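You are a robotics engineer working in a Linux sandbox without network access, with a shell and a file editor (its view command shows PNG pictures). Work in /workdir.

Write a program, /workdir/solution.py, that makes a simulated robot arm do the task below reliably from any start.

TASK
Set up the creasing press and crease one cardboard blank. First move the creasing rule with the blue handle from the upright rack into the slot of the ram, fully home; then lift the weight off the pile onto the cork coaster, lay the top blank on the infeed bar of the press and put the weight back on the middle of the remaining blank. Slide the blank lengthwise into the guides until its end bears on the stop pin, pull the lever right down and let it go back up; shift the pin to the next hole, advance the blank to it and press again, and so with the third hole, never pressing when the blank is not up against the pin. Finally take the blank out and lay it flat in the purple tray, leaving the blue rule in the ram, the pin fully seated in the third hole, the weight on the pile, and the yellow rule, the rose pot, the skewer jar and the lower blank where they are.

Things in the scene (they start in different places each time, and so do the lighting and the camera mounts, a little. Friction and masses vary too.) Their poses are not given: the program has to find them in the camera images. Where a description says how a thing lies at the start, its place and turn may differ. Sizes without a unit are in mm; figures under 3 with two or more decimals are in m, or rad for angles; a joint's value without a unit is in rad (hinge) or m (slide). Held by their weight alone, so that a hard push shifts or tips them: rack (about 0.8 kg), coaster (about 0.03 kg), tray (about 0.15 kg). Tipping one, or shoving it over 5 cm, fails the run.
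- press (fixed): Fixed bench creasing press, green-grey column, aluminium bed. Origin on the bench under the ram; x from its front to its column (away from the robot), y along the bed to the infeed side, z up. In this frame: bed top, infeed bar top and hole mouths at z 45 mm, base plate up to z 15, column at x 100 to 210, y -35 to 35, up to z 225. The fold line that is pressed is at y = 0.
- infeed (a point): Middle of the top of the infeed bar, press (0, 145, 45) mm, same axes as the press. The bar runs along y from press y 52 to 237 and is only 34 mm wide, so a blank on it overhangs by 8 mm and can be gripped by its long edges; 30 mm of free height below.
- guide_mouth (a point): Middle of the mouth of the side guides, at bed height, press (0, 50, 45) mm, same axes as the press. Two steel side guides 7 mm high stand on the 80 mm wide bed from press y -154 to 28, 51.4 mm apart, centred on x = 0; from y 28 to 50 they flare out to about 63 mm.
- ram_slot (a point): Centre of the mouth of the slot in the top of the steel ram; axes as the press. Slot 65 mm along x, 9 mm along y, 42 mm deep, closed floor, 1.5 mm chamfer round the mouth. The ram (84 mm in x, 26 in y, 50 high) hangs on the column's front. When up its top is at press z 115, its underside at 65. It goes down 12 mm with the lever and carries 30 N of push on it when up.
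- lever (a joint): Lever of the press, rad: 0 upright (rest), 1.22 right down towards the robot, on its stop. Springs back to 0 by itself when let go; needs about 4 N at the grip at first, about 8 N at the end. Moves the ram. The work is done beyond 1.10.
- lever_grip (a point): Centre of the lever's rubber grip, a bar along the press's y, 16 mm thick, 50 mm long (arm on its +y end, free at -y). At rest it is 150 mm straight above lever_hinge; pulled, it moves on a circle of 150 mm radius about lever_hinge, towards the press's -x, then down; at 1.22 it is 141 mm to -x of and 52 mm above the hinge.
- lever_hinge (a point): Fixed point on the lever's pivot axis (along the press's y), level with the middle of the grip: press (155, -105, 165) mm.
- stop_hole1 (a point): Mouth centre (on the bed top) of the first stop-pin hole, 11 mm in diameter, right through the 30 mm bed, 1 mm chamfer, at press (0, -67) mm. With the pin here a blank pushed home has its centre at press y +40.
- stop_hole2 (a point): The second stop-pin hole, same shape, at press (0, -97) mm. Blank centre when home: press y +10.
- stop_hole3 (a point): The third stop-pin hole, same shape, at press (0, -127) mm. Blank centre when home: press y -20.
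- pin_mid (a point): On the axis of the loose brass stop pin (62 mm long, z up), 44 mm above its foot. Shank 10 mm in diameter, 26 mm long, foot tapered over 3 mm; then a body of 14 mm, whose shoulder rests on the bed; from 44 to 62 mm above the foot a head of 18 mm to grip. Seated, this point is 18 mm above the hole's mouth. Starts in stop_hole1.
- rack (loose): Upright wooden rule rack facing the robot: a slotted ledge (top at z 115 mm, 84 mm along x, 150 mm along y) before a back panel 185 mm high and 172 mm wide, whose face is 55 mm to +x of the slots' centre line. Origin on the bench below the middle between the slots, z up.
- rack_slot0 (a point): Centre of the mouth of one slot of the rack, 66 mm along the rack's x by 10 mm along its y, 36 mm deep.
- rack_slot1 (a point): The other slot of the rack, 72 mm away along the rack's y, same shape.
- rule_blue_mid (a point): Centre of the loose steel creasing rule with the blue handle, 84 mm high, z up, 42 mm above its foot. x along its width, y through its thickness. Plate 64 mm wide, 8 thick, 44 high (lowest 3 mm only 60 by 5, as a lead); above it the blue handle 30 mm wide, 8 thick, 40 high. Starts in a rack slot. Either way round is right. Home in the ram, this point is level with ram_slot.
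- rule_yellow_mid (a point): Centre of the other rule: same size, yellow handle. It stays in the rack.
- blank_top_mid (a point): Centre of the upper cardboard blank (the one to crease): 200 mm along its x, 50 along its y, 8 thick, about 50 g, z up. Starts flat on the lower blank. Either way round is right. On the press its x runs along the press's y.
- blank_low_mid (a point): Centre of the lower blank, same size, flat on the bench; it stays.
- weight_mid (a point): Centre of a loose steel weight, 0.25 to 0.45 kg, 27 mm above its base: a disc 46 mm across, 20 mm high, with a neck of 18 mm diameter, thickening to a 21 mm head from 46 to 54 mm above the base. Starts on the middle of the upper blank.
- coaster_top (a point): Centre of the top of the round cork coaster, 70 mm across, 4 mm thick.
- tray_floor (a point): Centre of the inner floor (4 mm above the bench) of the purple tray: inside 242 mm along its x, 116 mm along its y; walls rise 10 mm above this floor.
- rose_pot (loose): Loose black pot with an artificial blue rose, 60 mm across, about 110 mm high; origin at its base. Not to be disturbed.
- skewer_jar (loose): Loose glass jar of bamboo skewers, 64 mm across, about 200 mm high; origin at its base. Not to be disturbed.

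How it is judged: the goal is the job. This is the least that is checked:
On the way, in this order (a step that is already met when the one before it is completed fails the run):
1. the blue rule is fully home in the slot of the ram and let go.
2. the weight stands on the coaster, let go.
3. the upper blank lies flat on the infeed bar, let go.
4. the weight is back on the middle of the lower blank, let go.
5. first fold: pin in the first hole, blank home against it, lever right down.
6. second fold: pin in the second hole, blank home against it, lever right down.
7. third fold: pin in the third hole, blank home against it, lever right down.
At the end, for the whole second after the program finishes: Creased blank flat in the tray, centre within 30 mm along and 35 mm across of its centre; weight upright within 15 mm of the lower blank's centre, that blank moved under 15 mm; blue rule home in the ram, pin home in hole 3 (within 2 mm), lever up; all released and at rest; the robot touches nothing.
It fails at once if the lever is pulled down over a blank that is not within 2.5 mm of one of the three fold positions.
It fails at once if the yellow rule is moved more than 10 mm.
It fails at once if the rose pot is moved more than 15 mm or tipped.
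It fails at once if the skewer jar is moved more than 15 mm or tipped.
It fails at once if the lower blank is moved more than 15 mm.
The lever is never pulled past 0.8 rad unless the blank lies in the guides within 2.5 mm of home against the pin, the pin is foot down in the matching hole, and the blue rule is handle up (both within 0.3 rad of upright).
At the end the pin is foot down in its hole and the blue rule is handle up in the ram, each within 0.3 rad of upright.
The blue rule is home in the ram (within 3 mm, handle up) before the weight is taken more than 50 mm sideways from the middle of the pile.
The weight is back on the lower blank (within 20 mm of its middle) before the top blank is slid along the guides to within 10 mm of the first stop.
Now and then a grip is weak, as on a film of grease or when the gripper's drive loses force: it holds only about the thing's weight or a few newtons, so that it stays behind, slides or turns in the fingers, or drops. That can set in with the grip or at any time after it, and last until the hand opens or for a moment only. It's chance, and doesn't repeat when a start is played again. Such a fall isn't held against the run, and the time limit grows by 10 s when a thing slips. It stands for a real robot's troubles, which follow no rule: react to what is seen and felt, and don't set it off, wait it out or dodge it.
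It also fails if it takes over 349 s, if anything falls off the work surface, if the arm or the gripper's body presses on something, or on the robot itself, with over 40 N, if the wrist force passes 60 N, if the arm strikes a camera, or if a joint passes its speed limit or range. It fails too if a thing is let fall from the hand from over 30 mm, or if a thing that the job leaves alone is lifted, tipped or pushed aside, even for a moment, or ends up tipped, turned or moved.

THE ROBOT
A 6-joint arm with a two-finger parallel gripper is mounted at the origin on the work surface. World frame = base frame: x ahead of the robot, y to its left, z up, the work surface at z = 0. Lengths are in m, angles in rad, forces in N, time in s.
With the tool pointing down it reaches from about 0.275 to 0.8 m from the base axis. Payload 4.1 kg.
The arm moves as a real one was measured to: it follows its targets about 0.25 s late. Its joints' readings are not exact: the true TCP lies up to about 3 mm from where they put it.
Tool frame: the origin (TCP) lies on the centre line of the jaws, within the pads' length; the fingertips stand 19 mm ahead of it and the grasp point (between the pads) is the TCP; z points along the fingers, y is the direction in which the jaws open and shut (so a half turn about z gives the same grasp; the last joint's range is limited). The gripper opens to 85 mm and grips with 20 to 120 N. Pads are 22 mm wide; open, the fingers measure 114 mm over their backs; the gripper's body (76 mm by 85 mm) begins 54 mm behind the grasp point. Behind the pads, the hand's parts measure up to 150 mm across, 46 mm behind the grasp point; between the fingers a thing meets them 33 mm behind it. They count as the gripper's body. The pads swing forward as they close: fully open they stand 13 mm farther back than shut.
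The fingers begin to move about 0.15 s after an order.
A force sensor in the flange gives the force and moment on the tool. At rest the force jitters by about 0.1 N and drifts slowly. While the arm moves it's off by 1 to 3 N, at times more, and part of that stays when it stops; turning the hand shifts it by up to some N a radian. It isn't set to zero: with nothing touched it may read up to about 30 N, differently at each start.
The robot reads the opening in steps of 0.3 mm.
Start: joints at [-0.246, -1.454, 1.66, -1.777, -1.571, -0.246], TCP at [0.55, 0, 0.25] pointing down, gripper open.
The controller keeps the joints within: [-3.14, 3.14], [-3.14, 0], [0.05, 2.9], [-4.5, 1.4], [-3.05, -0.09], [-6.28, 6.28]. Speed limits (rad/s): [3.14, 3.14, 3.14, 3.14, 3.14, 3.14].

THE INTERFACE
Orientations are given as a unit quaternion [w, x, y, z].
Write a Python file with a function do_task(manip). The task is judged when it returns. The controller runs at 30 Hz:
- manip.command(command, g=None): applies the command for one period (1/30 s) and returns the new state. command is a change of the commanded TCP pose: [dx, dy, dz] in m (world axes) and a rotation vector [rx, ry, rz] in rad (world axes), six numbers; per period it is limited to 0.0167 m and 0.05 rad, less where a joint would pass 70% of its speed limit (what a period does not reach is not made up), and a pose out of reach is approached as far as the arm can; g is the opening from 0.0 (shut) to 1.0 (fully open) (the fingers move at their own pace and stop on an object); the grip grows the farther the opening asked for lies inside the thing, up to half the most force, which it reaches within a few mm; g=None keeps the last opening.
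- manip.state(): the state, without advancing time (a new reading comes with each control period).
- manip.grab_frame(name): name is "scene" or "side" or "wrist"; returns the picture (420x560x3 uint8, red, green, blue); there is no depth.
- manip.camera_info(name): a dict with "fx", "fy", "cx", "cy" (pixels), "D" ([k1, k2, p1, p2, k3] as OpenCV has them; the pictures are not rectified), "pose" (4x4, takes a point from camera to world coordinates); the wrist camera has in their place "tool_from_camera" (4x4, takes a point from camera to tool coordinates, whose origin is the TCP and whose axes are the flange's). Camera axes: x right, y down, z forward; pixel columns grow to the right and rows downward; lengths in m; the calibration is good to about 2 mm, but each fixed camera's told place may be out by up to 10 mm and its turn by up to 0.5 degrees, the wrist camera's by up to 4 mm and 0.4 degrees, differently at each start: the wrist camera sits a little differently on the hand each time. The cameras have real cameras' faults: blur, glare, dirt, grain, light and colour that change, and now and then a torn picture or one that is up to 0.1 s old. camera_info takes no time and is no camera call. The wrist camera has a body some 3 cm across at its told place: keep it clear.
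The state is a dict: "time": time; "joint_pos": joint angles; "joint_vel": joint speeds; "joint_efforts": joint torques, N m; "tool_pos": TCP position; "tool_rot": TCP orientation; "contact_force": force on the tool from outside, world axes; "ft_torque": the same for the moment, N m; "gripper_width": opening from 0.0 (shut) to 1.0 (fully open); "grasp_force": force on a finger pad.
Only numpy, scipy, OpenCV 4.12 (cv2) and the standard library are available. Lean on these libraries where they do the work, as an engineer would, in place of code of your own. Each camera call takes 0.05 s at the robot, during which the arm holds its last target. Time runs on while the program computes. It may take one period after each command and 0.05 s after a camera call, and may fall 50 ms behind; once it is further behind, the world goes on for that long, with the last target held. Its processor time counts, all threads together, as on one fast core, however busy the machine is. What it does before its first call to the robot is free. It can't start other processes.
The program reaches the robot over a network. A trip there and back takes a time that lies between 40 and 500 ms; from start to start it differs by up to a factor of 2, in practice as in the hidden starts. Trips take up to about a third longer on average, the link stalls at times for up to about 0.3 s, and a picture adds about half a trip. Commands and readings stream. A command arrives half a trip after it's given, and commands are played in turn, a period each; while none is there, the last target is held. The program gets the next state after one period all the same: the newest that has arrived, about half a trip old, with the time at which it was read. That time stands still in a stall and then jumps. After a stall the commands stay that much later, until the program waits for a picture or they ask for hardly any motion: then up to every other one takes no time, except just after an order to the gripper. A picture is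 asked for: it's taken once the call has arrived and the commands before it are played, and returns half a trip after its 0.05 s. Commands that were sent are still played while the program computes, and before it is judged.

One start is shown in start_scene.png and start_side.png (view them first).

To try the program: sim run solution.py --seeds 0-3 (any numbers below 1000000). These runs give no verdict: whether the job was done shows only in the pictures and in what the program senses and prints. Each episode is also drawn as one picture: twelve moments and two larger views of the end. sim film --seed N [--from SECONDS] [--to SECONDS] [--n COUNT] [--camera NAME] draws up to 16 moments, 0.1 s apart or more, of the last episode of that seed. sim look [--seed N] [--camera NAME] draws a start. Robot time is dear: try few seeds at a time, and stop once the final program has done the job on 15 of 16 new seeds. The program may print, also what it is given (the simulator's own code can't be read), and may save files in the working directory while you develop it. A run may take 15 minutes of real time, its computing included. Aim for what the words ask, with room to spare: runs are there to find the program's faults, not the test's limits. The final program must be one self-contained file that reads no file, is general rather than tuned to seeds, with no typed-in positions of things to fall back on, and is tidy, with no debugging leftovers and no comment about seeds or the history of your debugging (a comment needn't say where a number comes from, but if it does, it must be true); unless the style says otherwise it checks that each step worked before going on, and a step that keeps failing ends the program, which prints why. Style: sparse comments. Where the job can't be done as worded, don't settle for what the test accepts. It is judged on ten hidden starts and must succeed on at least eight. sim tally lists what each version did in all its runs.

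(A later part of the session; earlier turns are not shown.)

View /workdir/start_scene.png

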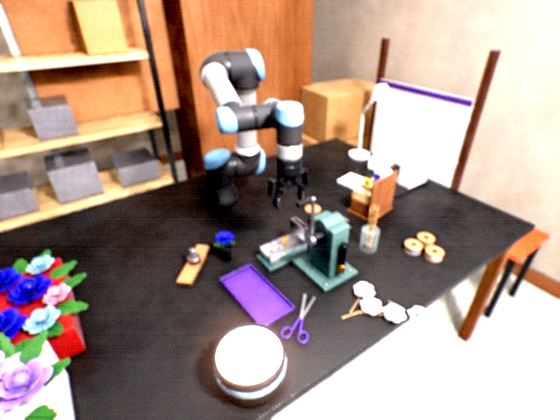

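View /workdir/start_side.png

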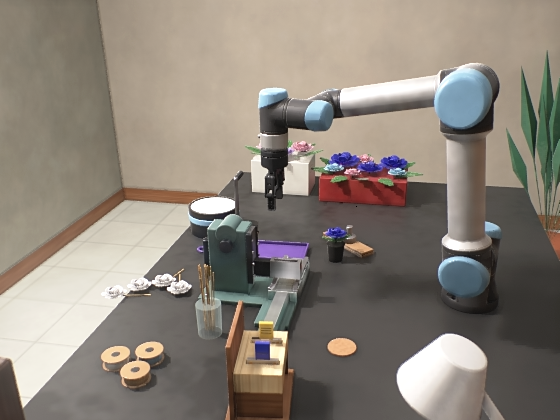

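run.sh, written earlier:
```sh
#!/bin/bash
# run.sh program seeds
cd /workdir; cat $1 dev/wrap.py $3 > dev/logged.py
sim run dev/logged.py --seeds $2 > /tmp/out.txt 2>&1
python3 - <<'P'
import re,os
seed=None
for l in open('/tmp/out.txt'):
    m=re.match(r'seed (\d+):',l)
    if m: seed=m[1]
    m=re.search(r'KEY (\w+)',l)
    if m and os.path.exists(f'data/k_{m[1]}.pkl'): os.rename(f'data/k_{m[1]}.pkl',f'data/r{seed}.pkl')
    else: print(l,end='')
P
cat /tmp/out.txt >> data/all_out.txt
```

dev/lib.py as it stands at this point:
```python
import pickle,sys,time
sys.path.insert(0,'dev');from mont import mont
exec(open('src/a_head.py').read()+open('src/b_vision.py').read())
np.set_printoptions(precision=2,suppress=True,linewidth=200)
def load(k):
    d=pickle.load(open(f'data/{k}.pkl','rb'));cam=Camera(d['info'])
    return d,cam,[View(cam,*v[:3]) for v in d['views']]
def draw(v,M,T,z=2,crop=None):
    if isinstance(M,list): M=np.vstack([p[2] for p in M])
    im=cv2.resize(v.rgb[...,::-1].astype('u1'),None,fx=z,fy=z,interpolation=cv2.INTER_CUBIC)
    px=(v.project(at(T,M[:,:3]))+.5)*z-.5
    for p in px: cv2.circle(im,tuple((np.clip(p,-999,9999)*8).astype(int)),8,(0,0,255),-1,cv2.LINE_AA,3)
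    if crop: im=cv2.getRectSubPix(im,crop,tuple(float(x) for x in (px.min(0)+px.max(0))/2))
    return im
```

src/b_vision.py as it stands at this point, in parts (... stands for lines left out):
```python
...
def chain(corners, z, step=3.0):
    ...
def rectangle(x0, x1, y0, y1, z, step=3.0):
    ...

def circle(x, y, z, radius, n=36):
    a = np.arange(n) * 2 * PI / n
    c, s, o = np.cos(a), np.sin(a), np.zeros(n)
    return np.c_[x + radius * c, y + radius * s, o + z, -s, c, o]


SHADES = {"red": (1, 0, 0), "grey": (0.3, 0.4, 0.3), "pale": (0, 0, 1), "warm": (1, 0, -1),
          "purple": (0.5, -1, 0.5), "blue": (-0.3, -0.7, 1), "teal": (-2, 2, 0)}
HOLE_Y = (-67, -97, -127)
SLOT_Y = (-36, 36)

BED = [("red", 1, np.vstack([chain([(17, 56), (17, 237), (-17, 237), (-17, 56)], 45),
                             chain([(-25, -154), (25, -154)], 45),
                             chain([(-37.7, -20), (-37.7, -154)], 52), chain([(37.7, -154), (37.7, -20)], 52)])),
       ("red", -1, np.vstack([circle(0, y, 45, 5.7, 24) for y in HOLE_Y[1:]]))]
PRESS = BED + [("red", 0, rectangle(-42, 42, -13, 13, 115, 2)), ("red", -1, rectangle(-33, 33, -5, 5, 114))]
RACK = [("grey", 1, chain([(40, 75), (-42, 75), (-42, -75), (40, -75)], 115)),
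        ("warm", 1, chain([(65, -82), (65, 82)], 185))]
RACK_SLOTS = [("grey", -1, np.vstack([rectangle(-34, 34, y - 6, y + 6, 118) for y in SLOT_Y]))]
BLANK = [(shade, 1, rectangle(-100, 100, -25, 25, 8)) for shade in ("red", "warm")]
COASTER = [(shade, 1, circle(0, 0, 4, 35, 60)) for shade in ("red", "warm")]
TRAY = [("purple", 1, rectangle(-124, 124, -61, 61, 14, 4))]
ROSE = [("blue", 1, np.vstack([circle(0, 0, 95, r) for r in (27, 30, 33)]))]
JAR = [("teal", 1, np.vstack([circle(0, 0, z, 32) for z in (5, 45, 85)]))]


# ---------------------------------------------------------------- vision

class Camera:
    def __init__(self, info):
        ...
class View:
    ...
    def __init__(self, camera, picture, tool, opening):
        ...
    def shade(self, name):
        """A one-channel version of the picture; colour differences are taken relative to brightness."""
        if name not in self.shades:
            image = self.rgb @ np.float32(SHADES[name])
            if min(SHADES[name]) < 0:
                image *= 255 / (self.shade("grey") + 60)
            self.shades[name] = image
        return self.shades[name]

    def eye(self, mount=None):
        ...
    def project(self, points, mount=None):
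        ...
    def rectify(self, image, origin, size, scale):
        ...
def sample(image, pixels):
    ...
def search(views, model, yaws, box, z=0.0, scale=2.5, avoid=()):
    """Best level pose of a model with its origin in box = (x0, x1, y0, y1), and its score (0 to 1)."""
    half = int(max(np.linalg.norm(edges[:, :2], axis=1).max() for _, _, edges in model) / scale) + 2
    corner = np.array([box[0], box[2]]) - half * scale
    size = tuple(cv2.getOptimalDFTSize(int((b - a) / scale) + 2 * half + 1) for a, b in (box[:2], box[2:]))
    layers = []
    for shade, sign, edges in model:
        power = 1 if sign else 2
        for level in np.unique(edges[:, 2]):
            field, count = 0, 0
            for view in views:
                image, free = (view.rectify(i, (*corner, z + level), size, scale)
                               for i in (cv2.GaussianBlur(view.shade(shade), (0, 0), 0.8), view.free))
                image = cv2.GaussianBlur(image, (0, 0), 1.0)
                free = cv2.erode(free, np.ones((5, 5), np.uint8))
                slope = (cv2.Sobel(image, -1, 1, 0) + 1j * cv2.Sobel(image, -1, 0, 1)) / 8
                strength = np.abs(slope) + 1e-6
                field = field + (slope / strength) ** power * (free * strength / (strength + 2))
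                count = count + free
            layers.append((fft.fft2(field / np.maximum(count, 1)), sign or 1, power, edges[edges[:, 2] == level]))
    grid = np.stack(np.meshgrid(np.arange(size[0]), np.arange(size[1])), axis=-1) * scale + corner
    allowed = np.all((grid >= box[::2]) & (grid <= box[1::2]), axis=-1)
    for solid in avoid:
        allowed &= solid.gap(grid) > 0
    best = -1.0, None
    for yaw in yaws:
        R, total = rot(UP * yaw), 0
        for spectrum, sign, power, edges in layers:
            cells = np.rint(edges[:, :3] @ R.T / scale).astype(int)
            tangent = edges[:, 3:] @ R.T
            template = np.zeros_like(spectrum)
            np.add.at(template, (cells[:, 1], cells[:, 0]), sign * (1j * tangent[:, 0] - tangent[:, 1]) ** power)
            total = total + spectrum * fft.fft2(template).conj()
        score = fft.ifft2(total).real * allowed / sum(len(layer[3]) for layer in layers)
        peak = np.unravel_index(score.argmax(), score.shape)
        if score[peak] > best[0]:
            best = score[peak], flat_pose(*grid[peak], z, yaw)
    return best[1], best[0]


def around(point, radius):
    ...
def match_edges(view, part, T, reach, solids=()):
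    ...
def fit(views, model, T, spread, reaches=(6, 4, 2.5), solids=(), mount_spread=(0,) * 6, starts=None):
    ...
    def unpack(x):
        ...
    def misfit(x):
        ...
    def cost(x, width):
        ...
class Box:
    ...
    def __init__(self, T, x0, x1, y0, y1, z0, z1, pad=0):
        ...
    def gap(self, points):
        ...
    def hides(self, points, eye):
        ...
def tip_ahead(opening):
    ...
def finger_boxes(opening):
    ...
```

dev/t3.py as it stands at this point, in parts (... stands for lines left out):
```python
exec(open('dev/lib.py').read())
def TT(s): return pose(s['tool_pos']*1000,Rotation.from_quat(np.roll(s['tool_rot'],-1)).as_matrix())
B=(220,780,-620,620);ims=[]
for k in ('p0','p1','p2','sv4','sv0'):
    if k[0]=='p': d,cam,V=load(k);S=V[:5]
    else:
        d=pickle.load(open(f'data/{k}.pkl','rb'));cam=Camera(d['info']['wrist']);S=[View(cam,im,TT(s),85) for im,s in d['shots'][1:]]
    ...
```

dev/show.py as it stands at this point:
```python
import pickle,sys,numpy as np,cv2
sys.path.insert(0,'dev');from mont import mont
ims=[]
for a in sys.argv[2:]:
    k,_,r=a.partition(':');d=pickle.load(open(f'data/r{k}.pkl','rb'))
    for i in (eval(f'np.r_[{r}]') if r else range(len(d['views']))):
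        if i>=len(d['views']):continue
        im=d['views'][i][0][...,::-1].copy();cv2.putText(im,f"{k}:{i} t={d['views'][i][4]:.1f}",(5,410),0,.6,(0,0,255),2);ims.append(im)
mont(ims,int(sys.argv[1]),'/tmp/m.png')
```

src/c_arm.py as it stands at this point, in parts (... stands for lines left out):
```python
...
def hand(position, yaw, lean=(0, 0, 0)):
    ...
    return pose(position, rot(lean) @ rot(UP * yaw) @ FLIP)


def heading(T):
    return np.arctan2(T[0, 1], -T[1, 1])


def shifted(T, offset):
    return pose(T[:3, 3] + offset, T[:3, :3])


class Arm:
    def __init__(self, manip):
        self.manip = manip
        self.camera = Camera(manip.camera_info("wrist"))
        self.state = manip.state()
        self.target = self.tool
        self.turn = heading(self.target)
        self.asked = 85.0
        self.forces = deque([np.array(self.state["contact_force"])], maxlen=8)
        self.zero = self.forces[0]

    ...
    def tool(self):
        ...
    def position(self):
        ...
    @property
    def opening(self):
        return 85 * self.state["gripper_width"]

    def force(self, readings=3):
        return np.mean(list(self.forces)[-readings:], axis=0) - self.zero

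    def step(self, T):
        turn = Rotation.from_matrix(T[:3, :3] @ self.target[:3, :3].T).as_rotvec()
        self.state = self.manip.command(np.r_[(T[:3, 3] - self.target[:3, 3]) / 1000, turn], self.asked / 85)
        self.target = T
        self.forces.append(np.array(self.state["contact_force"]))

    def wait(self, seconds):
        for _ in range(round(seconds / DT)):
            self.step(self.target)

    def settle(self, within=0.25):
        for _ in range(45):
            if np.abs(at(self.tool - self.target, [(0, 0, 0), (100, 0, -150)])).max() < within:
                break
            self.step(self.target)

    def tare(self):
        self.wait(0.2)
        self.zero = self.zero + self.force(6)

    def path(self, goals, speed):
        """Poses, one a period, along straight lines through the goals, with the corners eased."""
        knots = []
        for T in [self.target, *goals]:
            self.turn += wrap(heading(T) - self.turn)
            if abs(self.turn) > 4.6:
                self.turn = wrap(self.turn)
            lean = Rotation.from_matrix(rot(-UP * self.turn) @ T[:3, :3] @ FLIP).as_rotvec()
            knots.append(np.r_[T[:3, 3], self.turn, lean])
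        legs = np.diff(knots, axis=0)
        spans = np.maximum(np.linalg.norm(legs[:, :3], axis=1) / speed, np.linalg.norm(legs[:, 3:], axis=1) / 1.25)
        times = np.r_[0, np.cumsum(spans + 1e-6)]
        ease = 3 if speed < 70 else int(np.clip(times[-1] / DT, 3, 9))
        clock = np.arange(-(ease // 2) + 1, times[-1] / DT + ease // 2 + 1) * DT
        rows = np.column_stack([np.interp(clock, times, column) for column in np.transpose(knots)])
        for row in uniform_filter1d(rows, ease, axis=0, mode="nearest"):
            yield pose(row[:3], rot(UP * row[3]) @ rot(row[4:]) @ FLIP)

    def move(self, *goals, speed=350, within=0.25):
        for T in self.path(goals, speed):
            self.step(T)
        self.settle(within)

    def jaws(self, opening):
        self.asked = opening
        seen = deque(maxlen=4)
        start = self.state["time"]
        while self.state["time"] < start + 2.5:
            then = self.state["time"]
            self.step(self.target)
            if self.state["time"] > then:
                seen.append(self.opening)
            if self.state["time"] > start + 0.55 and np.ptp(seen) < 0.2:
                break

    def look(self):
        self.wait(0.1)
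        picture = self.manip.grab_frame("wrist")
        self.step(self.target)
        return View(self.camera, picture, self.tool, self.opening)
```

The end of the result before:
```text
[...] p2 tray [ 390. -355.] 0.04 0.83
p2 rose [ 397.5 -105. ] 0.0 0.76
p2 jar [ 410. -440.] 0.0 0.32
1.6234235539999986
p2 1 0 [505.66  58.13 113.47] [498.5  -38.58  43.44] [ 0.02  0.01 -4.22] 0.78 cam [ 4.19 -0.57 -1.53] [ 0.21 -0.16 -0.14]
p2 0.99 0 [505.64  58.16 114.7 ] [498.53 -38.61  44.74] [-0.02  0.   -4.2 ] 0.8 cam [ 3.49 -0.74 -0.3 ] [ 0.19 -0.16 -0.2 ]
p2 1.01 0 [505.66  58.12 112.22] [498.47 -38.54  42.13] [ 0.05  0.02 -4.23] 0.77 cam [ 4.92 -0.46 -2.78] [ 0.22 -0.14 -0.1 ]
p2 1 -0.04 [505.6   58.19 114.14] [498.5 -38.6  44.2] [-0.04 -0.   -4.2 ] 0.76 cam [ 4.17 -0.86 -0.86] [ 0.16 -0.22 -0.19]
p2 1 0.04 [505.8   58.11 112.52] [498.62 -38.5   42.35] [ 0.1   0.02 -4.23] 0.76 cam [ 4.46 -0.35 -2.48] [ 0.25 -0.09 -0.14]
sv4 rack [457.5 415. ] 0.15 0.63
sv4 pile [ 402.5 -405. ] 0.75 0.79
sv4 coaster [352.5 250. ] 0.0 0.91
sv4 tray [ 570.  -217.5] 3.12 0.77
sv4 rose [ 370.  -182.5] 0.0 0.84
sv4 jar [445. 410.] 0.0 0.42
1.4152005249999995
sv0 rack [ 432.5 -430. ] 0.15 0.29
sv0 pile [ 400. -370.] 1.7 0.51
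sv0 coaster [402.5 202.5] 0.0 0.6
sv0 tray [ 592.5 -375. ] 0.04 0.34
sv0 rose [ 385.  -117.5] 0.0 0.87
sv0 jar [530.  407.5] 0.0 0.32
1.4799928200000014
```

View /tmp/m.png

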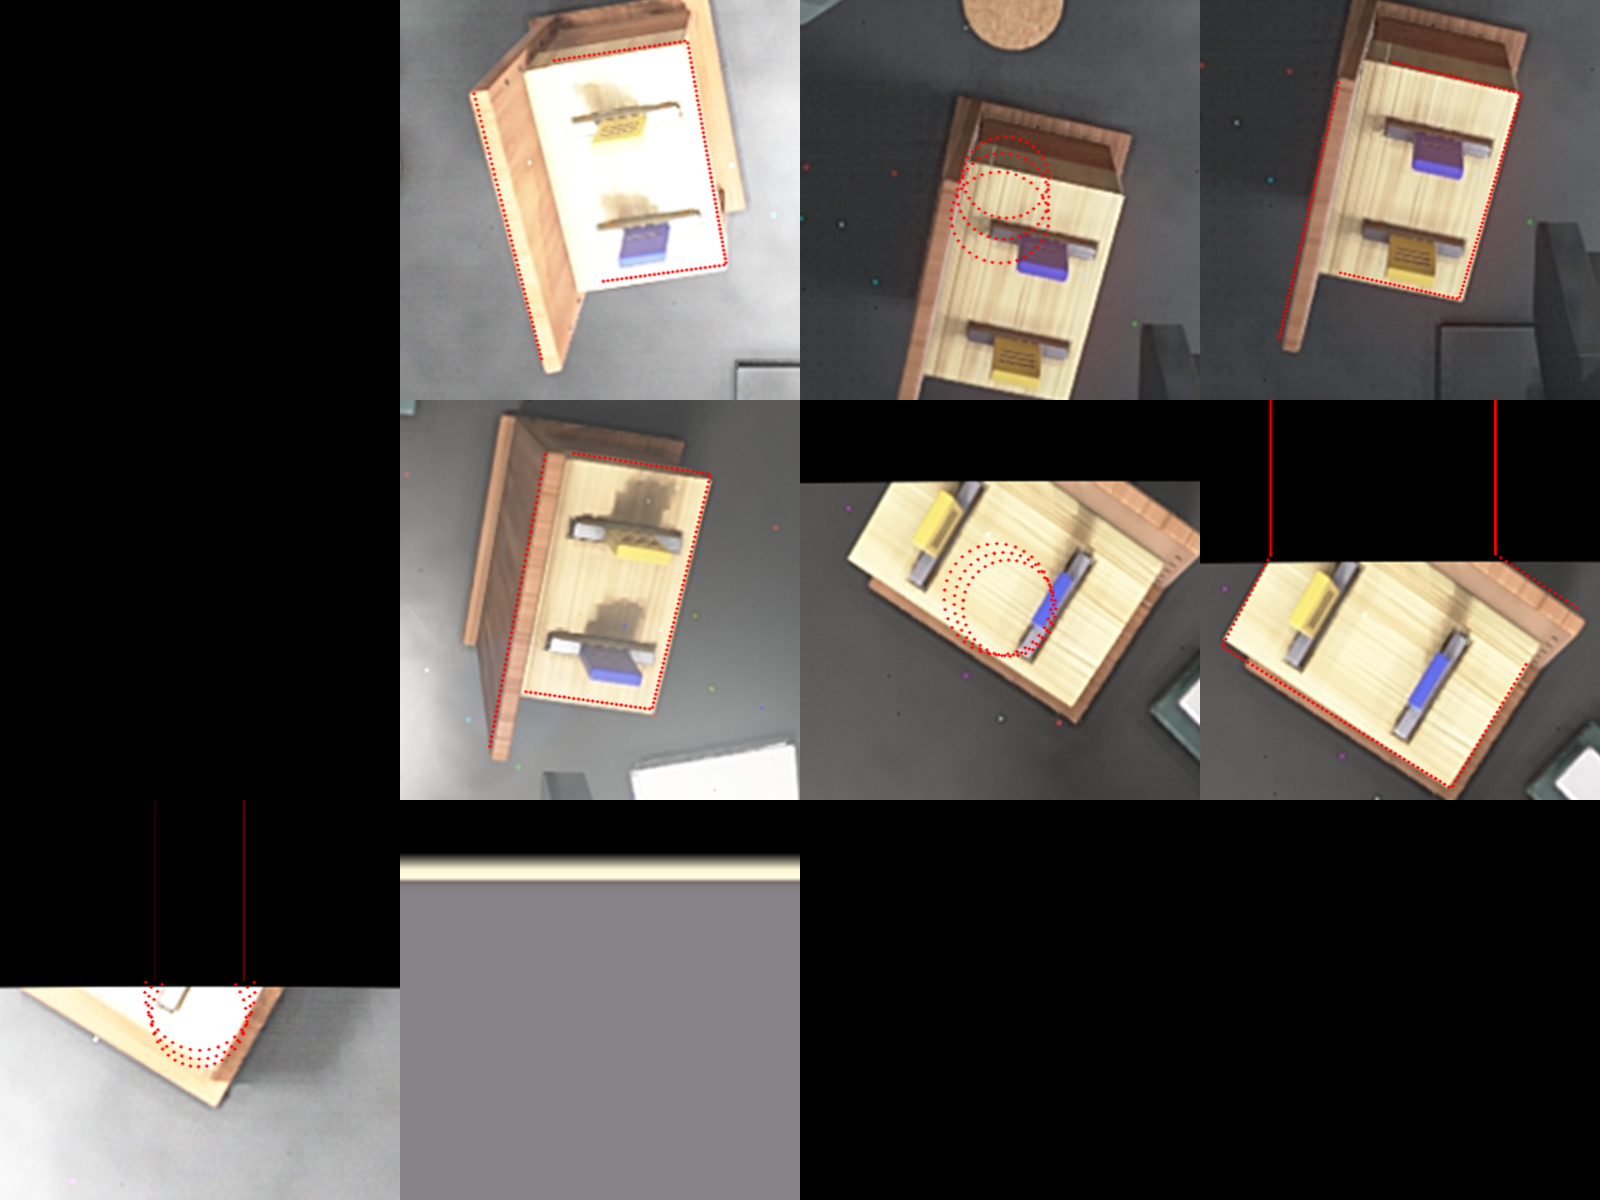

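```bash
cd /workdir; python3 - <<'E'
s=open('src/b_vision.py').read()
s=s.replace('if min(SHADES[name]) < 0:','if np.isclose(sum(SHADES[name]), 0):').replace('"pale": (0, 0, 1)','"card": (1.5, 0, -0.8)')
s=s.replace('BLANK = [(shade, 1, rectangle(-100, 100, -25, 25, 8)) for shade in ("red", "warm")]','BLANK = [("card", 1, rectangle(-100, 100, -25, 25, 8, 2))]')
s=s.replace('COASTER = [(shade, 1, circle(0, 0, 4, 35, 60)) for shade in ("red", "warm")]','COASTER = [(shade, 1, circle(0, 0, 4, 35, 60)) for shade in ("card", "warm")]')
open('src/b_vision.py','w').write(s)
E
cat > dev/t4.py <<'E'
exec(open('dev/lib.py').read())
B=(220,780,-620,620);ims=[]
for k in ('p0','p1','p2'):
    d,cam,V=load(k);S=V[:5]
    P,s=search(S,BED,np.arange(-.6,.61,.03),B);av=[Box(P,-60,60,-180,250,0,1),Box(P,0,260,-150,130,0,1)]
    R={}
    for n,M,y,z,b in (('rack',RACK+RACK_SLOTS,np.arange(-.9,.9,.05),0,(-60,80,-95,95)),('tray',TRAY,np.arange(0,PI,.04),0,(-135,135,-70,70)),('pile',BLANK,np.arange(0,PI,.05),8,(-110,110,-35,35)),('coaster',COASTER,[0],0,(-40,40,-40,40)),('rose',ROSE,[0],0,(-60,60,-60,60))):
        R[n],s=search(S,M,y,B,z,avoid=av);av.append(Box(R[n],*b,0,1));print(k,n,R[n][:2,3],round(yaw_of(R[n]),2),round(s,2),'next',round(search(S,M,y,B,z,avoid=av)[1],2))
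    for h in (70,80,90,100):
      for sh in (['teal'],['teal','grey']):
        J=[(q,1,np.vstack([circle(0,0,z,32) for z in (3,h)])) for q in sh]
        T,s=search(S,J,[0],B,avoid=av);print('  ',h,sh,T[:2,3],round(s,2),round(search(S,J,[0],B,avoid=av+[Box(T,-40,40,-40,40,0,1)])[1],2))
    ims+=[draw(v,J,T,3,(400,400)) for v in S[2:]]
mont(ims,3,'/tmp/m.png')
E
OMP_NUM_THREADS=1 python3 dev/t4.py
```

View /tmp/m.png

```text
p0 rack [535. 455.] 0.15 0.74 next 0.36
p0 tray [ 600. -380.] 3.12 0.77 next 0.26
p0 pile [ 405.  -372.5] 1.75 0.87 next 0.71
p0 coaster [407.5 205. ] 0.0 0.72 next 0.69
p0 rose [ 390. -115.] 0.0 0.85 next 0.32
   70 ['teal'] [ 522.5 -287.5] 0.31 0.31
   70 ['teal', 'grey'] [630. 265.] 0.43 0.39
   80 ['teal'] [627.5 265. ] 0.31 0.3
   80 ['teal', 'grey'] [630. 265.] 0.44 0.35
   90 ['teal'] [625.  262.5] 0.32 0.29
   90 ['teal', 'grey'] [627.5 262.5] 0.43 0.33
   100 ['teal'] [777.5 507.5] 0.31 0.29
   100 ['teal', 'grey'] [625.  262.5] 0.39 0.37
p1 rack [487.5 495. ] -0.25 0.74 next 0.37
p1 tray [ 495. -410.] 0.04 0.82 next 0.29
p1 pile [ 520. -245.] 0.05 0.92 next 0.45
p1 coaster [500.  327.5] 0.0 0.94 next 0.84
p1 rose [ 400. -130.] 0.0 0.84 next 0.32
   70 ['teal'] [640. 305.] 0.37 0.35
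   70 ['teal', 'grey'] [640. 305.] 0.47 0.21
   80 ['teal'] [637.5 302.5] 0.39 0.34
   80 ['teal', 'grey'] [640. 305.] 0.46 0.19
   90 ['teal'] [635.  302.5] 0.37 0.32
   90 ['teal', 'grey'] [637.5 302.5] 0.44 0.2
   100 ['teal'] [597.5 517.5] 0.32 0.31
   100 ['teal', 'grey'] [637.5 302.5] 0.38 0.22
p2 rack [367.5 400. ] -0.15 0.76 next 0.34
p2 tray [ 390. -355.] 0.04 0.83 next 0.27
p2 pile [ 450. -505.] 2.95 0.9 next 0.45
p2 coaster [392.5 182.5] 0.0 0.93 next 0.89
p2 rose [ 397.5 -105. ] 0.0 0.76 next 0.33
   70 ['teal'] [ 407.5 -440. ] 0.33 0.32
   70 ['teal', 'grey'] [627.5 355. ] 0.35 0.23
   80 ['teal'] [625.  352.5] 0.33 0.31
   80 ['teal', 'grey'] [625.  352.5] 0.35 0.22
   90 ['teal'] [ 477.5 -255. ] 0.31 0.3
   90 ['teal', 'grey'] [625. 350.] 0.31 0.23
   100 ['teal'] [ 477.5 -255. ] 0.33 0.26
   100 ['teal', 'grey'] [622.5 350. ] 0.26 0.23
```

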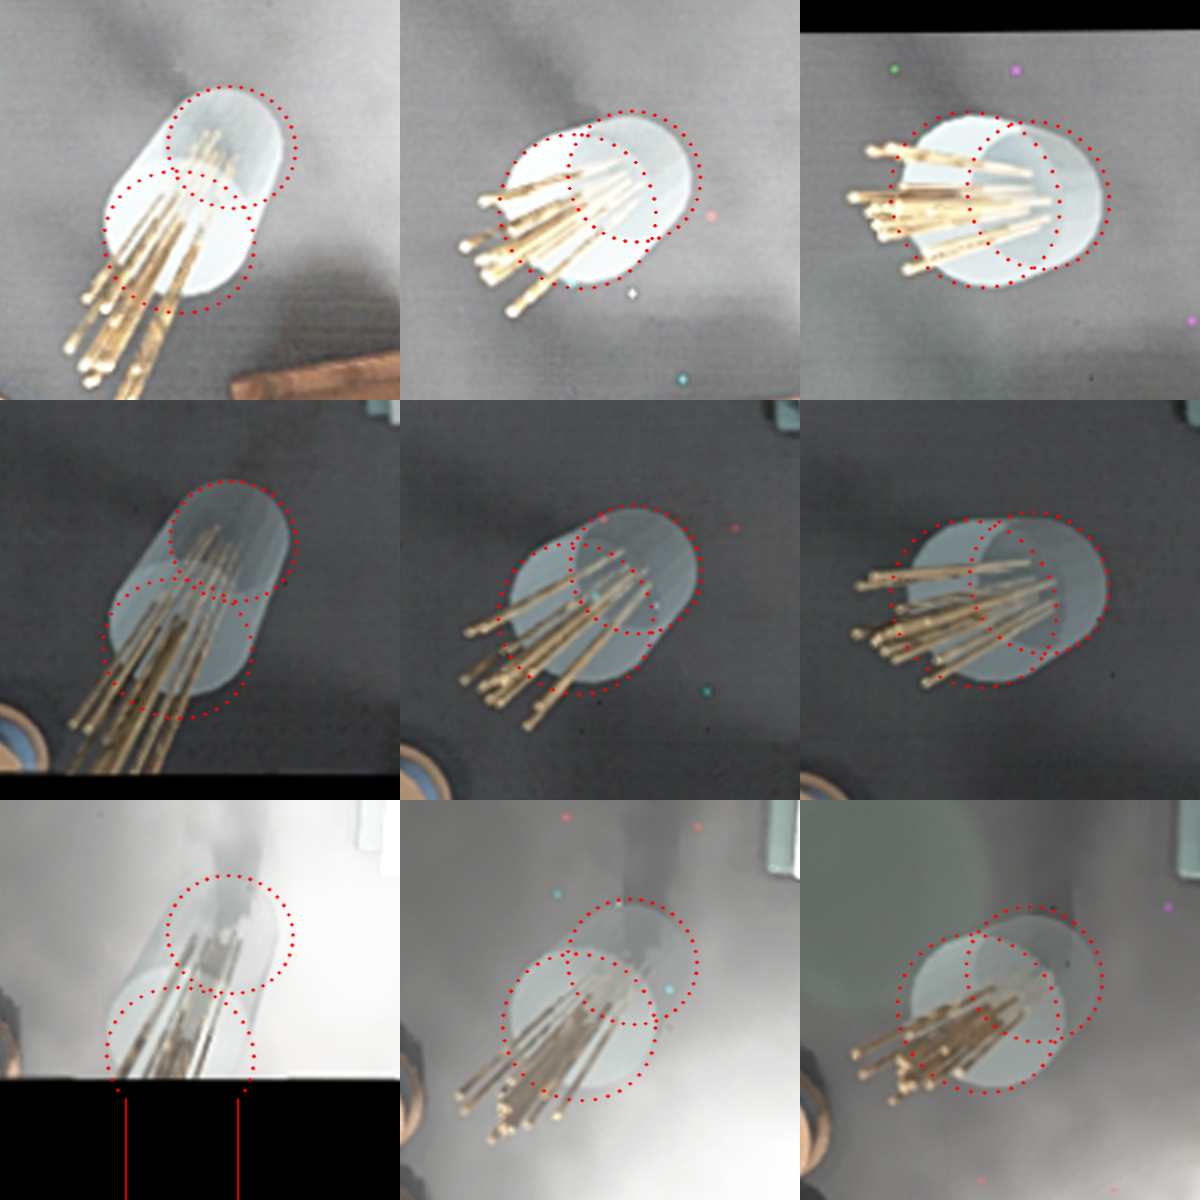

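```bash
cd /workdir; python3 - <<'E'
s=open('src/b_vision.py').read()
s=s.replace('JAR = [("teal", 1, np.vstack([circle(0, 0, z, 32) for z in (5, 45, 85)]))]','''JAR = [(shade, 1, np.vstack([circle(0, 0, z, 31) for z in (3, 80)])) for shade in ("teal", "grey")]
WEIGHT = [("grey", 0, np.vstack([circle(0, 0, 20, 23, 60), circle(0, 0, 54, 10, 30)]))]
WEIGHT_ON_CARD = WEIGHT + [("warm", -1, circle(0, 0, 20, 23, 60))]''')
s=s.replace('''    for solid in avoid:''','''    allowed &= np.abs(np.linalg.norm(grid, axis=-1) - 520) < 290
    for solid in avoid:''')
open('src/b_vision.py','w').write(s)
s=open('src/c_arm.py').read()
s=s[:s.index('    def step(self')]+'''    def step(self, T):
        shift = T[:3, 3] - self.target[:3, 3]
        turn = Rotation.from_matrix(T[:3, :3] @ self.target[:3, :3].T).as_rotvec()
        shift, turn = shift / max(1, np.linalg.norm(shift) / 16.5), turn / max(1, np.linalg.norm(turn) / 0.049)
        self.state = self.manip.command(np.r_[shift / 1000, turn], self.asked / 85)
        self.target = pose(self.target[:3, 3] + shift, rot(turn) @ self.target[:3, :3])
        self.forces.append(np.array(self.state["contact_force"]))
        if self.held and self.opening < self.held - 4.5:
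            self.held = None
            raise Failed("it slipped out of the fingers")

    def wait(self, seconds):
        for _ in range(round(seconds / DT)):
            self.step(self.target)

    def settle(self, goal, within):
        for _ in range(40):
            self.step(goal)
            if np.abs(at(self.tool - goal, [(0, 0, 0), (100, 0, -150)])).max() < within:
                return True
        return False

    def tare(self):
        self.wait(0.17)
        self.zero = self.zero + self.force(5)

    def path(self, goals, speed):
        """Poses, one a period, along straight lines through the goals, led so as to cancel the servo lag."""
        knots, turn = [], self.state["joint_pos"][0] - self.state["joint_pos"][5]
        for T in [self.target, *goals]:
            turn = next_heading(turn, heading(T))
            lean = Rotation.from_matrix(rot(-UP * turn) @ T[:3, :3] @ FLIP).as_rotvec()
            knots.append(np.r_[T[:3, 3], turn, lean])
        times, rows, before = [0.0], [knots[0]], np.zeros(3)
        for a, b in zip(knots, knots[1:]):
            leg = b - a
            if unit(leg[:3]) @ before < 0.5 and before.any():
                times, rows = times + [times[-1] + 0.15], rows + [a]
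            swing = abs(leg[3] - wrap(np.arctan2(b[1], b[0]) - np.arctan2(a[1], a[0])))
            span = max(np.linalg.norm(leg[:3]) / speed, np.linalg.norm(leg[3:]) / 1.15, swing / 1.5, 1e-6)
            times, rows, before = times + [times[-1] + span], rows + [b], unit(leg[:3])
        half = 2 if speed < 100 else 4
        clock = np.arange(-half, times[-1] / DT + half + 1) * DT
        rows = np.column_stack([np.interp(clock, times, column) for column in np.transpose(rows)])
        rows = uniform_filter1d(rows, 2 * half + 1, axis=0, mode="nearest")
        return [pose(r[:3], rot(UP * r[3]) @ rot(r[4:]) @ FLIP) for r in rows[1:] + 3 * np.diff(rows, axis=0)]

    def move(self, *goals, speed=340, within=0.25, limit=30):
        """Moves through the goals; backs off and fails if the force changes by more than limit."""
        before, fastest = self.force(), 0
        for T in self.path(goals, speed):
            self.step(T)
            fastest = max(fastest, np.abs(self.state["joint_vel"]).max())
            push = self.force(2) - before
            if np.linalg.norm(push) > limit:
                here = self.tool
                self.step(shifted(here, unit(push) * 3))
                self.settle(here, 0.3)
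                raise Failed("the hand ran into something")
        if not self.settle(goals[-1], within) and fastest > 1.3 and speed > 100:
            # The controller drops what a joint's speed limit cuts off.
            self.target = self.tool
            self.move(goals[-1], speed=100, within=within, limit=limit)

    def feel(self, direction, distance, stop=4.0, lead=1.3, give=False):
        """Creeps along direction until something resists; tells whether it did within distance.

        The target is never more than lead ahead of the hand, which bounds the force even if the link stalls.
        With give, the hand yields sideways and stops only once it makes no more headway.
        """
        self.tare()
        start, recent = self.position, deque(maxlen=24)
        for _ in range(int(distance / lead / DT) + 90):
            force = self.force(2)
            resistance = -force @ direction
            recent.append((self.position - start) @ direction)
            stuck = len(recent) == recent.maxlen and recent[-1] - recent[0] < 0.12
            if resistance > stop and (stuck or not give) or recent[-1] > distance:
                break
            ahead = (self.target[:3, 3] - self.position) @ direction
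            shift = direction * min((0.6 if resistance > stop else lead) - ahead, 0.4)
            self.step(shifted(self.target, shift + give * self.yielding(direction)))
        ahead = (self.target[:3, 3] - self.position) @ direction
        rest = shifted(self.target, -direction * ahead)
        if recent[-1] <= distance and not give:
            self.step(shifted(rest, -direction * ahead))
            self.wait(DT)
        self.step(rest)
        self.wait(0.35)
        return recent[-1] <= distance

    def yielding(self, axis):
        """One period's sideways shift that eases the force across axis."""
        side = self.force() - axis * (self.force() @ axis)
        return unit(side) * np.clip(np.linalg.norm(side) - 2, 0, 20) * 0.1 * DT

    def jaws(self, opening, give_across=None):
        self.asked = opening
        seen = deque(maxlen=4)
        start = self.state["time"]
        while self.state["time"] < start + 2.5:
            then = self.state["time"]
            shift = np.zeros(3) if give_across is None else self.yielding(give_across)
            self.step(shifted(self.target, shift))
            if self.state["time"] > then:
                seen.append(self.opening)
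            if self.state["time"] > start + 0.55 and np.ptp(seen) < 0.2 and np.linalg.norm(shift) < 0.005:
                break

    def grip(self, width):
        self.tare()
        self.jaws(max(width - 10, 0), UP)
        if abs(self.opening - width) > 3:
            raise Failed(f"the fingers closed to {self.opening:.0f} mm on a thing of {width} mm")
        self.held = self.opening

    def release(self, opening):
        self.held = None
        self.jaws(opening)

    def look(self):
        self.wait(0.1)
        picture = self.manip.grab_frame("wrist")
        self.step(self.target)
        return View(self.camera, picture, self.tool, self.opening)


'''
s=s.replace('self.turn = heading(self.target)\n        self.asked = 85.0','self.asked, self.held = 85.0, None')
s=s.replace('def shifted(','''def next_heading(now, wanted):
    """The equivalent of wanted that is nearest to now without winding up the last joint."""
    turn = now + wrap(wanted - now)
    return wrap(turn) if abs(turn) > max(4.6, abs(now) + 0.6) else turn


def shifted(''')
open('src/c_arm.py','w').write(s)
E
cat > src/d_job.py <<'E'
# ---------------------------------------------------------------- getting about

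BENCH = (100, 800, -680, 680)
LEVEL = (10, 10, 0, 0, 0, 0.1)
ROUND = (10, 10, 0, 0, 0, 0)
ANY_YAW = np.arange(24) * PI / 12


def post(T, radius, height):
    return Box(T, 0, 0, 0, 0, 0, height, radius)


class Cell:
    """The arm and a map of what stands on the bench."""

    def __init__(self, manip):
        self.arm = Arm(manip)
        self.solids = {}
        self.load = np.empty((0, 3))

    def obstacles(self, but=()):
        return [box for name, boxes in self.solids.items() if name not in but for box in boxes]

    def outline(self, T, opening):
        """Points on the undersides of the hand, the camera, the wrist and the load."""
        x, y, z = self.arm.camera.mount[:3, 3]
        faces = [(-w, w, y0, y1, z1) for w, y0, y1, _, z1 in finger_boxes(opening)]
        faces += [(-38, 38, -43, 43, -54), (38, x + 18, y - 18, y + 18, z + 18), (-45, 45, -45, 45, -150)]
        points = np.vstack([rectangle(*face, step=12)[:, :3] for face in faces] + [self.load] * bool(self.arm.held))
        wrist = at(T, (0, 0, -254))
        return np.vstack([at(T, points), wrist - 100 * unit(wrist * (1, 1, 0)) + circle(0, 0, -50, 55, 12)[:, :3]])

    def clearance(self, T, opening, but=()):
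        points = self.outline(T, opening)
        return min(np.maximum(box.gap(points), points[:, 2] - box.top).min() for box in self.obstacles(but))

    def roomiest(self, poses, opening, but=()):
        """The pose with the most room round it; of the roomy ones, that which needs the least turning."""
        now = heading(self.arm.target)
        return max(poses, key=lambda T: min(self.clearance(T, opening, but), 30) - 3 * abs(wrap(heading(T) - now)))

    def travel(self, goal, opening=None, but=(), within=0.25):
        """Up, across and down to goal by the best of a few routes; a load stays low and over bare bench."""
        arm = self.arm
        start = arm.target
        opening = arm.opening if opening is None else opening
        turn = arm.state["joint_pos"][0] - arm.state["joint_pos"][5]
        turn += wrap(heading(start) - turn)
        yaws = np.linspace(turn, next_heading(turn, heading(goal)), 25)
        a, b = start[:2, 3], goal[:2, 3]
        routes = [np.array([a, b])]
        if arm.held and np.linalg.norm(b - a) > 200:
            bearings = np.linspace(np.arctan2(a[1], a[0]), np.arctan2(b[1], b[0]), 7)[1:-1]
            routes += [np.vstack([a, r * np.c_[np.cos(bearings), np.sin(bearings)], b]) for r in (315, 360, 410)]
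        shape = np.vstack([inside(flat_pose(*T[:3, 3], heading(T)), self.outline(T, max(opening, arm.opening))[:-12])
                           for T in (start, goal)])
        plans = []
        for route in routes:
            run = np.r_[0, np.cumsum(np.linalg.norm(np.diff(route, axis=0), axis=1) + 1e-6)]
            stops = np.column_stack([np.interp(np.linspace(0, run[-1], 25), run, c) for c in route.T])
            swept = np.vstack([at(flat_pose(*xy, 0, yaw), shape) for xy, yaw in zip(stops, yaws)])
            height = max([box.top + 14 - swept[box.gap(swept) < 16, 2].min(initial=1e3) for box in self.obstacles(but)])
            covered = np.mean(np.min([box.gap(stops) for box in self.obstacles(but)], axis=0) < 35)
            plans.append((run[-1] * (1 + 3 * covered) + 3 * height, height, stops))
        _, height, stops = min(plans, key=lambda plan: plan[0])
        levels = np.linspace(max(start[2, 3], height), max(goal[2, 3], height), 25)
        leans = np.linspace(*[Rotation.from_matrix(rot(-UP * heading(T)) @ T[:3, :3] @ FLIP).as_rotvec()
                              for T in (start, goal)], 25)
        way = [pose((*xy, z), rot(UP * yaw) @ rot(lean) @ FLIP) for xy, z, yaw, lean in zip(stops, levels, yaws, leans)]
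        if not arm.held:
            arm.asked = opening
        arm.move(*way[int(start[2, 3] >= height):], *[goal] * int(goal[2, 3] < height),
                 speed=260 if arm.held else 340, within=within)

    def rise(self, height, speed=200, within=3.0, limit=30):
        self.arm.move(shifted(self.arm.target, UP * height), speed=speed, within=within, limit=limit)

    def look_down(self, point, height, yaws=None):
        """A picture from straight above point, which then shows clear of the fingers."""
        poses = []
        for yaw in heading(self.arm.target) + ANY_YAW[::2] if yaws is None else yaws:
            T = hand((0, 0, 0), yaw, rot(UP * yaw) @ (0, -0.22, 0))
            poses.append(shifted(T, point + UP * height - at(T, self.arm.camera.mount[:3, 3])))
        T = self.roomiest(poses, 85)
        while self.clearance(T, 85) < 15:
            T = shifted(T, UP * 15)
        self.travel(T, 85)
        return self.arm.look()


# ---------------------------------------------------------------- the job

class Job(Cell):
    def at_press(self, x, y, z, turn=-PI / 2, lean=(0, 0, 0)):
        return hand(at(self.press, (x, y, z)), yaw_of(self.press) + turn, self.press[:3, :3] @ lean)

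    def survey(self):
        self.arm.move(shifted(self.arm.target, (-10, 0, 150)), within=40)
        views = []
        for y, lean in ((-290, -0.42), (-150, -0.22), (50, -0.2), (230, -0.12), (380, -0.03)):
            self.arm.move(hand((490, y, 480), -PI / 2, (lean, 0, 0)), within=1)
            views.append(self.arm.look())

        def find(name, model, yaws, least, boxes, z=0):
            taken = [Box(b.T, *np.c_[b.low, b.high].ravel(), b.pad + 25) for b in self.obstacles()]
            T, score = search(views, model, yaws, BENCH, z, avoid=taken)
            dbg(name, T[:2, 3], yaw_of(T), score)
            if score < least:
                raise Failed(f"cannot see the {name}")
            self.solids[name] = [Box(T, *box) for box in boxes]
            return T

        facing, lying = np.arange(-0.9, 0.91, 0.03), np.arange(0, PI, 0.04)
        self.press = find("press", BED, facing, 0.45, [
            (-38, 50, -167, 243, 0, 15), (-40, 40, -155, 52, 0, 52), (-17, 17, 52, 237, 0, 53), (-9, 9, -136, -58, 0, 81),
            (-42, 90, -13, 13, 65, 115), (50, 225, -75, 75, 0, 15), (82, 215, -70, 55, 0, 225), (145, 165, -132, -65, 0, 324)])
        self.rack = find("rack", RACK + RACK_SLOTS, facing, 0.4, [
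            (-50, 75, -86, 86, 0, 115), (-32, 32, -41, 41, 0, 163), (55, 66, -86, 86, 0, 185)])
        self.tray = find("tray", TRAY, lying, 0.35, [(-124, 124, -61, 61, 0, 14)])
        find("rose", ROSE, [0], 0.4, [(0, 0, 0, 0, 0, 115, 42)])
        self.pile = find("pile", BLANK, lying, 0.45, [(-100, 100, -25, 25, 0, 8)], 8)
        self.coaster = find("coaster", COASTER, [0], 0.4, [(0, 0, 0, 0, 0, 4, 35)])
        find("jar", JAR, [0], 0.15, [(0, 0, 0, 0, 0, 205, 42)])
        self.solids["weight"] = [post(self.pile, 23, 62)]

    def calibrate(self):
        """Fits the press and the camera's mount together to views from all sides, then feels for the height."""
        views = []
        for x, y, turn in ((0, 170, -PI / 2), (-20, -55, -PI / 2), (-25, -30, 0), (-20, -45, PI / 2), (0, 130, PI / 2)):
            self.travel(self.at_press(x, y, 215, turn), 85)
            views.append(self.arm.look())
        yaws = yaw_of(self.press) + np.arange(-0.03, 0.031, 0.015)
        starts = [search([view], PRESS, yaws, around(self.press[:3, 3], 15), scale=1.5)[0] for view in views]
        hiding = [Box(self.press, -41, 90, -12, 12, 65, 110), Box(self.press, -10, 10, -77, -57, 45, 81)]
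        m0 = self.arm.camera.mount #dbg
        self.press, share = fit(views, PRESS, self.press, (10, 10, 2, 0.002, 0.002, 0.1), (6, 5, 4, 3, 2.5), hiding,
                                (2, 2, 2, 0.004, 0.004, 0.004), starts)
        dbg('press', self.press[:3, 3], yaw_of(self.press), share, (self.arm.camera.mount - m0)[:3, 3])
        error = self.touch(at(self.press, (0, 95, 45)), yaw_of(self.press) + np.array([PI / 2, -PI / 2]), 8) - at(self.press, (0, 95, 45))[2]
        dbg('z error', error)
        self.press[2, 3] += error

    def touch(self, point, yaws, above=6, below=8):
        """Height of the surface at point, by the shut fingertips."""
        self.travel(self.roomiest([hand(point + UP * (19 + above), yaw) for yaw in yaws], 66), 0)
        if not self.arm.feel(-UP, above + below):
            raise Failed("felt no surface where one was seen")
        return self.arm.position[2] - 19

    def move_rule(self):
        arm = self.arm
        view = self.look_down(at(self.rack, (10, 0, 115)), 270, [yaw_of(self.rack)])
        self.rack, share = fit([view], RACK, self.rack, (10, 10, 2, 0, 0, 0.1), (12, 6, 3))
        blues = [np.maximum(sample(view.shade("blue"), view.project(at(self.rack, np.mgrid[-20:21, y - 8:y + 9, 150:151].reshape(3, 1, -1).T))), 0).mean()
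                 for y in SLOT_Y]
        dbg('rack', self.rack[:3, 3], share, blues)
        handle = at(self.rack, (0, SLOT_Y[np.argmax(blues)], 0)) * (1, 1, 0) + UP * (148 + self.press[2, 3])
        self.travel(hand(handle + UP * 45, yaw_of(self.rack)), 30, within=1)
        self.rise(-45, 120, 0.25)
        arm.look() #dbg
        arm.grip(8)
        dbg('gripped', arm.opening, arm.force(), arm.position - handle)
        arm.look() #dbg
        self.load = rectangle(-32, 32, -4, 4, 69)[:, :3]
        self.rise(42, 60, limit=12)
        self.travel(self.at_press(0, 0, 115 + 69 + 5, 0))
        arm.look() #dbg
        r = arm.feel(-UP, 52, give=True)
        dbg('rule in', r, inside(self.press, arm.position), arm.force())
        arm.release(30)
        self.solids["rule"] = [Box(self.press, -15, 15, -4, 4, 0, 157)]
        self.rise(40)

    def carry_weight(self, source, place):
        arm = self.arm
        view = self.look_down(source, 300)
        T, score = search([view], WEIGHT_ON_CARD, [0], around(source, 30), source[2], 1.0)
        T, share = fit([view], WEIGHT_ON_CARD, T, ROUND, (4, 2.5))
        dbg('weight', T[:3, 3] - source, score, share)
        del self.solids["weight"]
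        grasp = self.roomiest([hand(at(T, (0, 0, 46)), yaw) for yaw in heading(arm.target) + ANY_YAW], 45)
        self.travel(grasp, 45)
        arm.grip(21)
        dbg('gripped', arm.opening, arm.force(), self.clearance(grasp, 45))
        arm.look() #dbg
        self.load = circle(0, 0, 46, 23, 12)[:, :3]
        self.rise(20, 90)
        self.travel(self.roomiest([hand(place + UP * 54, yaw) for yaw in heading(arm.target) + ANY_YAW], 45), but=("pile", "coaster"))
        arm.look() #dbg
        r = arm.feel(-UP, 14, stop=6)
        dbg('weight down', r, arm.position - place)
        arm.release(45)
        self.rise(40)
        self.solids["weight"] = [post(pose(place), 23, 54)]

    def lay_blank(self):
        arm = self.arm
        view = self.look_down(self.pile[:3, 3], 330)
        T, share = fit([view], BLANK, self.pile, LEVEL, (12, 6, 3))
        dbg('blank', T[:3, 3] - self.pile[:3, 3], share)
        self.pile = T
        top = self.touch(at(T, (0, 0, 8)), yaw_of(T) + np.array([0, PI]))
        dbg('top', top, self.press[2, 3])
        self.rise(3, within=1)
        arm.jaws(66)
        arm.move(hand((*T[:2, 3], top - 6 + tip_ahead(50)), heading(arm.target)), speed=60, limit=12)
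        arm.grip(50)
        dbg('gripped', arm.opening, arm.force())
        arm.look() #dbg
        self.load = rectangle(-100, 100, -25, 25, 18, 12)[:, :3]
        self.rise(20, 90)
        self.travel(self.at_press(0, 150, 45 + 18 + 6))
        arm.look() #dbg
        r = arm.feel(-UP, 12)
        dbg('blank down', r, inside(self.press, arm.position))
        arm.release(66)
        self.rise(20)

    def feed(self, hole):
        arm = self.arm
        ahead = -self.press[:3, 1]
        home = HOLE_Y[hole] + 107
        if hole == 0:
            view = self.look_down(at(self.press, (0, 145, 53)), 300, [yaw_of(self.press) - PI / 2])
            self.travel(self.at_press(0, 150, 60), 66)
            arm.grip(50)
            arm.move(shifted(arm.target, ahead * 70), speed=40, limit=15)
            dbg('slid', arm.force())
            arm.release(66)
            arm.move(self.at_press(0, 197, 67))
            arm.jaws(0)
        else:
            self.travel(self.at_press(0, home + 30 + 117, 67), 0)
        arm.move(self.at_press(0, home + 115, 67), speed=45, within=1, limit=12)
        r = arm.feel(ahead, 8, lead=1.0)
        dbg('fed', r, inside(self.press, arm.position) - (0, home + 111, 0), arm.force())
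        arm.move(shifted(arm.target, -ahead * 4), within=2)
        self.look_down(at(self.press, (0, HOLE_Y[hole] + 10, 53)), 290, [yaw_of(self.press) - PI / 2])

    def pull_lever(self):
        def on_arc(angle):
            lean = 0.45 * angle
            x = 155 - 150 * np.sin(angle) - 8 * np.cos(lean)
            z = 165 + 150 * np.cos(angle) - 8 * np.sin(lean)
            return self.at_press(x, -108, z, lean=(0, -lean, 0))

        arm = self.arm
        arc = [on_arc(angle) for angle in np.linspace(-0.055, 1.18, 20)]
        self.travel(shifted(arc[0], UP * 42), 32, within=1.5)
        arm.move(arc[0], speed=120, within=2, limit=15)
        arm.move(*arc[1:], speed=110, within=1.5)
        r = arm.feel(self.press[:3, :3] @ (-np.cos(1.21), 0, -np.sin(1.21)), 16, lead=1.6)
        q = inside(self.press, arm.position) + (8 * np.cos(.53), 0, 8 * np.sin(.53)) - (155, 0, 165)
        dbg('lever', r, np.arctan2(-q[0], q[2]), arm.opening)
        arm.move(*arc[::-1], shifted(arc[0], UP * 45), speed=200, within=4)

    def shift_pin(self, hole):
        arm = self.arm
        self.travel(self.at_press(0, HOLE_Y[hole - 1], 76), 36)
        arm.grip(18)
        dbg('gripped', arm.opening, arm.force(), inside(self.press, arm.position))
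        arm.look() #dbg
        self.rise(30, 40, 0.5, limit=15)
        arm.look() #dbg
        arm.move(shifted(arm.target, -30 * self.press[:3, 1]), speed=60, limit=10)
        r = arm.feel(-UP, 34, give=True)
        dbg('pin in', r, inside(self.press, arm.position), arm.force())
        arm.release(36)

    def unload(self):
        arm = self.arm
        self.travel(self.at_press(0, 72, 58, lean=(-0.15, 0, 0)), 66)
        arm.grip(50)
        arm.move(shifted(arm.target, 110 * self.press[:3, 1]), speed=80, limit=15)
        arm.release(66)
        arm.move(self.at_press(0, 90, 46.5 + tip_ahead(50)))
        arm.grip(50)
        arm.move(shifted(arm.target, 55 * self.press[:3, 1]), speed=80, within=2, limit=15)
        self.load = rectangle(-100, 100, -25, 25, 18, 12)[:, :3]
        self.rise(20, 90)
        self.travel(self.roomiest([hand(at(self.tray, (0, 0, 4 + 18 + 6)), yaw_of(self.tray) + t) for t in (0, PI)], 66, ["tray"]))
        r = arm.feel(-UP, 12)
        dbg('in tray', r, arm.position)
        arm.release(64)
        self.rise(30)
        self.look_down(self.tray[:3, 3], 330)

    def run(self):
        self.survey()
        self.calibrate()
        self.move_rule()
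        bench = UP * self.press[2, 3]
        self.carry_weight(at(self.pile, (0, 0, 8)) + bench, at(self.coaster, (0, 0, 4)) + bench)
        self.lay_blank()
        self.carry_weight(at(self.coaster, (0, 0, 4)) + bench, self.pile[:3, 3] + bench)
        for hole in range(3):
            if hole:
                self.shift_pin(hole)
            self.feed(hole)
            self.pull_lever()
        self.unload()


def do_task(manip):
    Job(manip).run()
E
cat src/*.py > /tmp/p.py; dev/run.sh /tmp/p.py 1
```

```text
seed 1: ran (143.08 s, 3.21 s of it while the program computed)
  peaks (forces smoothed over 0.04 s; joint_speed as a share of its limit): {'wrist_N': 32.24, 'joint_speed': 0.52}
  printed:
       8.5 press [550.  -12.5] 0.06 0.92
       8.5 rack [487.5 492.5] -0.21 0.85
       8.5 tray [ 495. -410.] 0.04 0.82
       8.5 rose [ 400. -130.] 0.0 0.83
       8.5 pile [ 520. -245.] 0.04 0.92
       8.5 coaster [500.  327.5] 0.0 0.94
       8.5 jar [640.  302.5] 0.0 0.42
      21.1 press [545.98 -16.06  -1.  ] 0.07 0.75 [ 2.68  2.16 -1.  ]
      25.6 z error -0.33
      28.9 rack [481.29 493.53  -0.76] 1.0 [np.float32(45.885353), np.float32(0.20025681)]
      31.7 gripped 7.01 [-0.27  0.19  0.7 ] [0.04 0.03 0.09]
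      40.6 rule in True [  0.21  -0.08 181.06] [0.34 0.47 4.66]
      43.5 weight [-12.76  -3.93   0.  ] 0.73 0.63
      45.3 gripped 18.47 [-0.78  0.65  2.97] 0.0
      53.2 weight down True [ 0.07  0.02 46.14]
      57.5 blank [-5.53 -3.29  0.  ] 1.0
      61.5 top 14.63 -1.33
      64.1 gripped 47.78 [-0.49  0.38  6.19]
      71.2 blank down True [  0.09 150.    63.44]
      75.0 weight [0.02 0.62 0.  ] 0.72 0.73
      78.8 gripped 18.47 [-0.37 -0.47  2.66] 0.0
      86.7 weight down True [ 0.07 -0.07 46.26]
      95.8 slid [-10.56   4.38  13.79]
     102.2 fed True [-0.04 -0.84 66.99] [-0.28  3.17  0.49]
     122.9 lever True 1.22 32.17
     127.5 gripped 15.61 [-1.24  0.49  3.36] [  0.04 -67.    76.15]
     138.6 pin in True [ -0.05 -96.99  78.25] [-1.06  0.2   5.53]
    Traceback (most recent call last):
      File "/workdir/dev/logged.py", line 812, in do_task
        try: _inner(m)
             ~~~~~~^^^
      File "/workdir/dev/logged.py", line 785, in do_task
        Job(manip).run()
        ~~~~~~~~~~~~~~^^
      File "/workdir/dev/logged.py", line 779, in run
        self.feed(hole)
        ~~~~~~~~~^^^^^^
      File "/workdir/dev/logged.py", line 713, in feed
        self.travel(self.at_press(0, home + 30 + 117, 67), 0)
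        ~~~~~~~~~~~^^^^^^^^^^^^^^^^^^^^^^^^^^^^^^^^^^^^^^^^^^
      File "/workdir/dev/logged.py", line 552, in travel
        arm.move(*way[int(start[2, 3] >= height):], *[goal] * int(goal[2, 3] < height),
        ~~~~~~~~^^^^^^^^^^^^^^^^^^^^^^^^^^^^^^^^^^^^^^^^^^^^^^^^^^^^^^^^^^^^^^^^^^^^^^^
      File "/workdir/dev/logged.py", line 412, in move
        raise Failed("the hand ran into something")
    program.Failed: the hand ran into something
    
seed 1 drawn, picture: /workdir/pics/film_13_1.png
1 run
```

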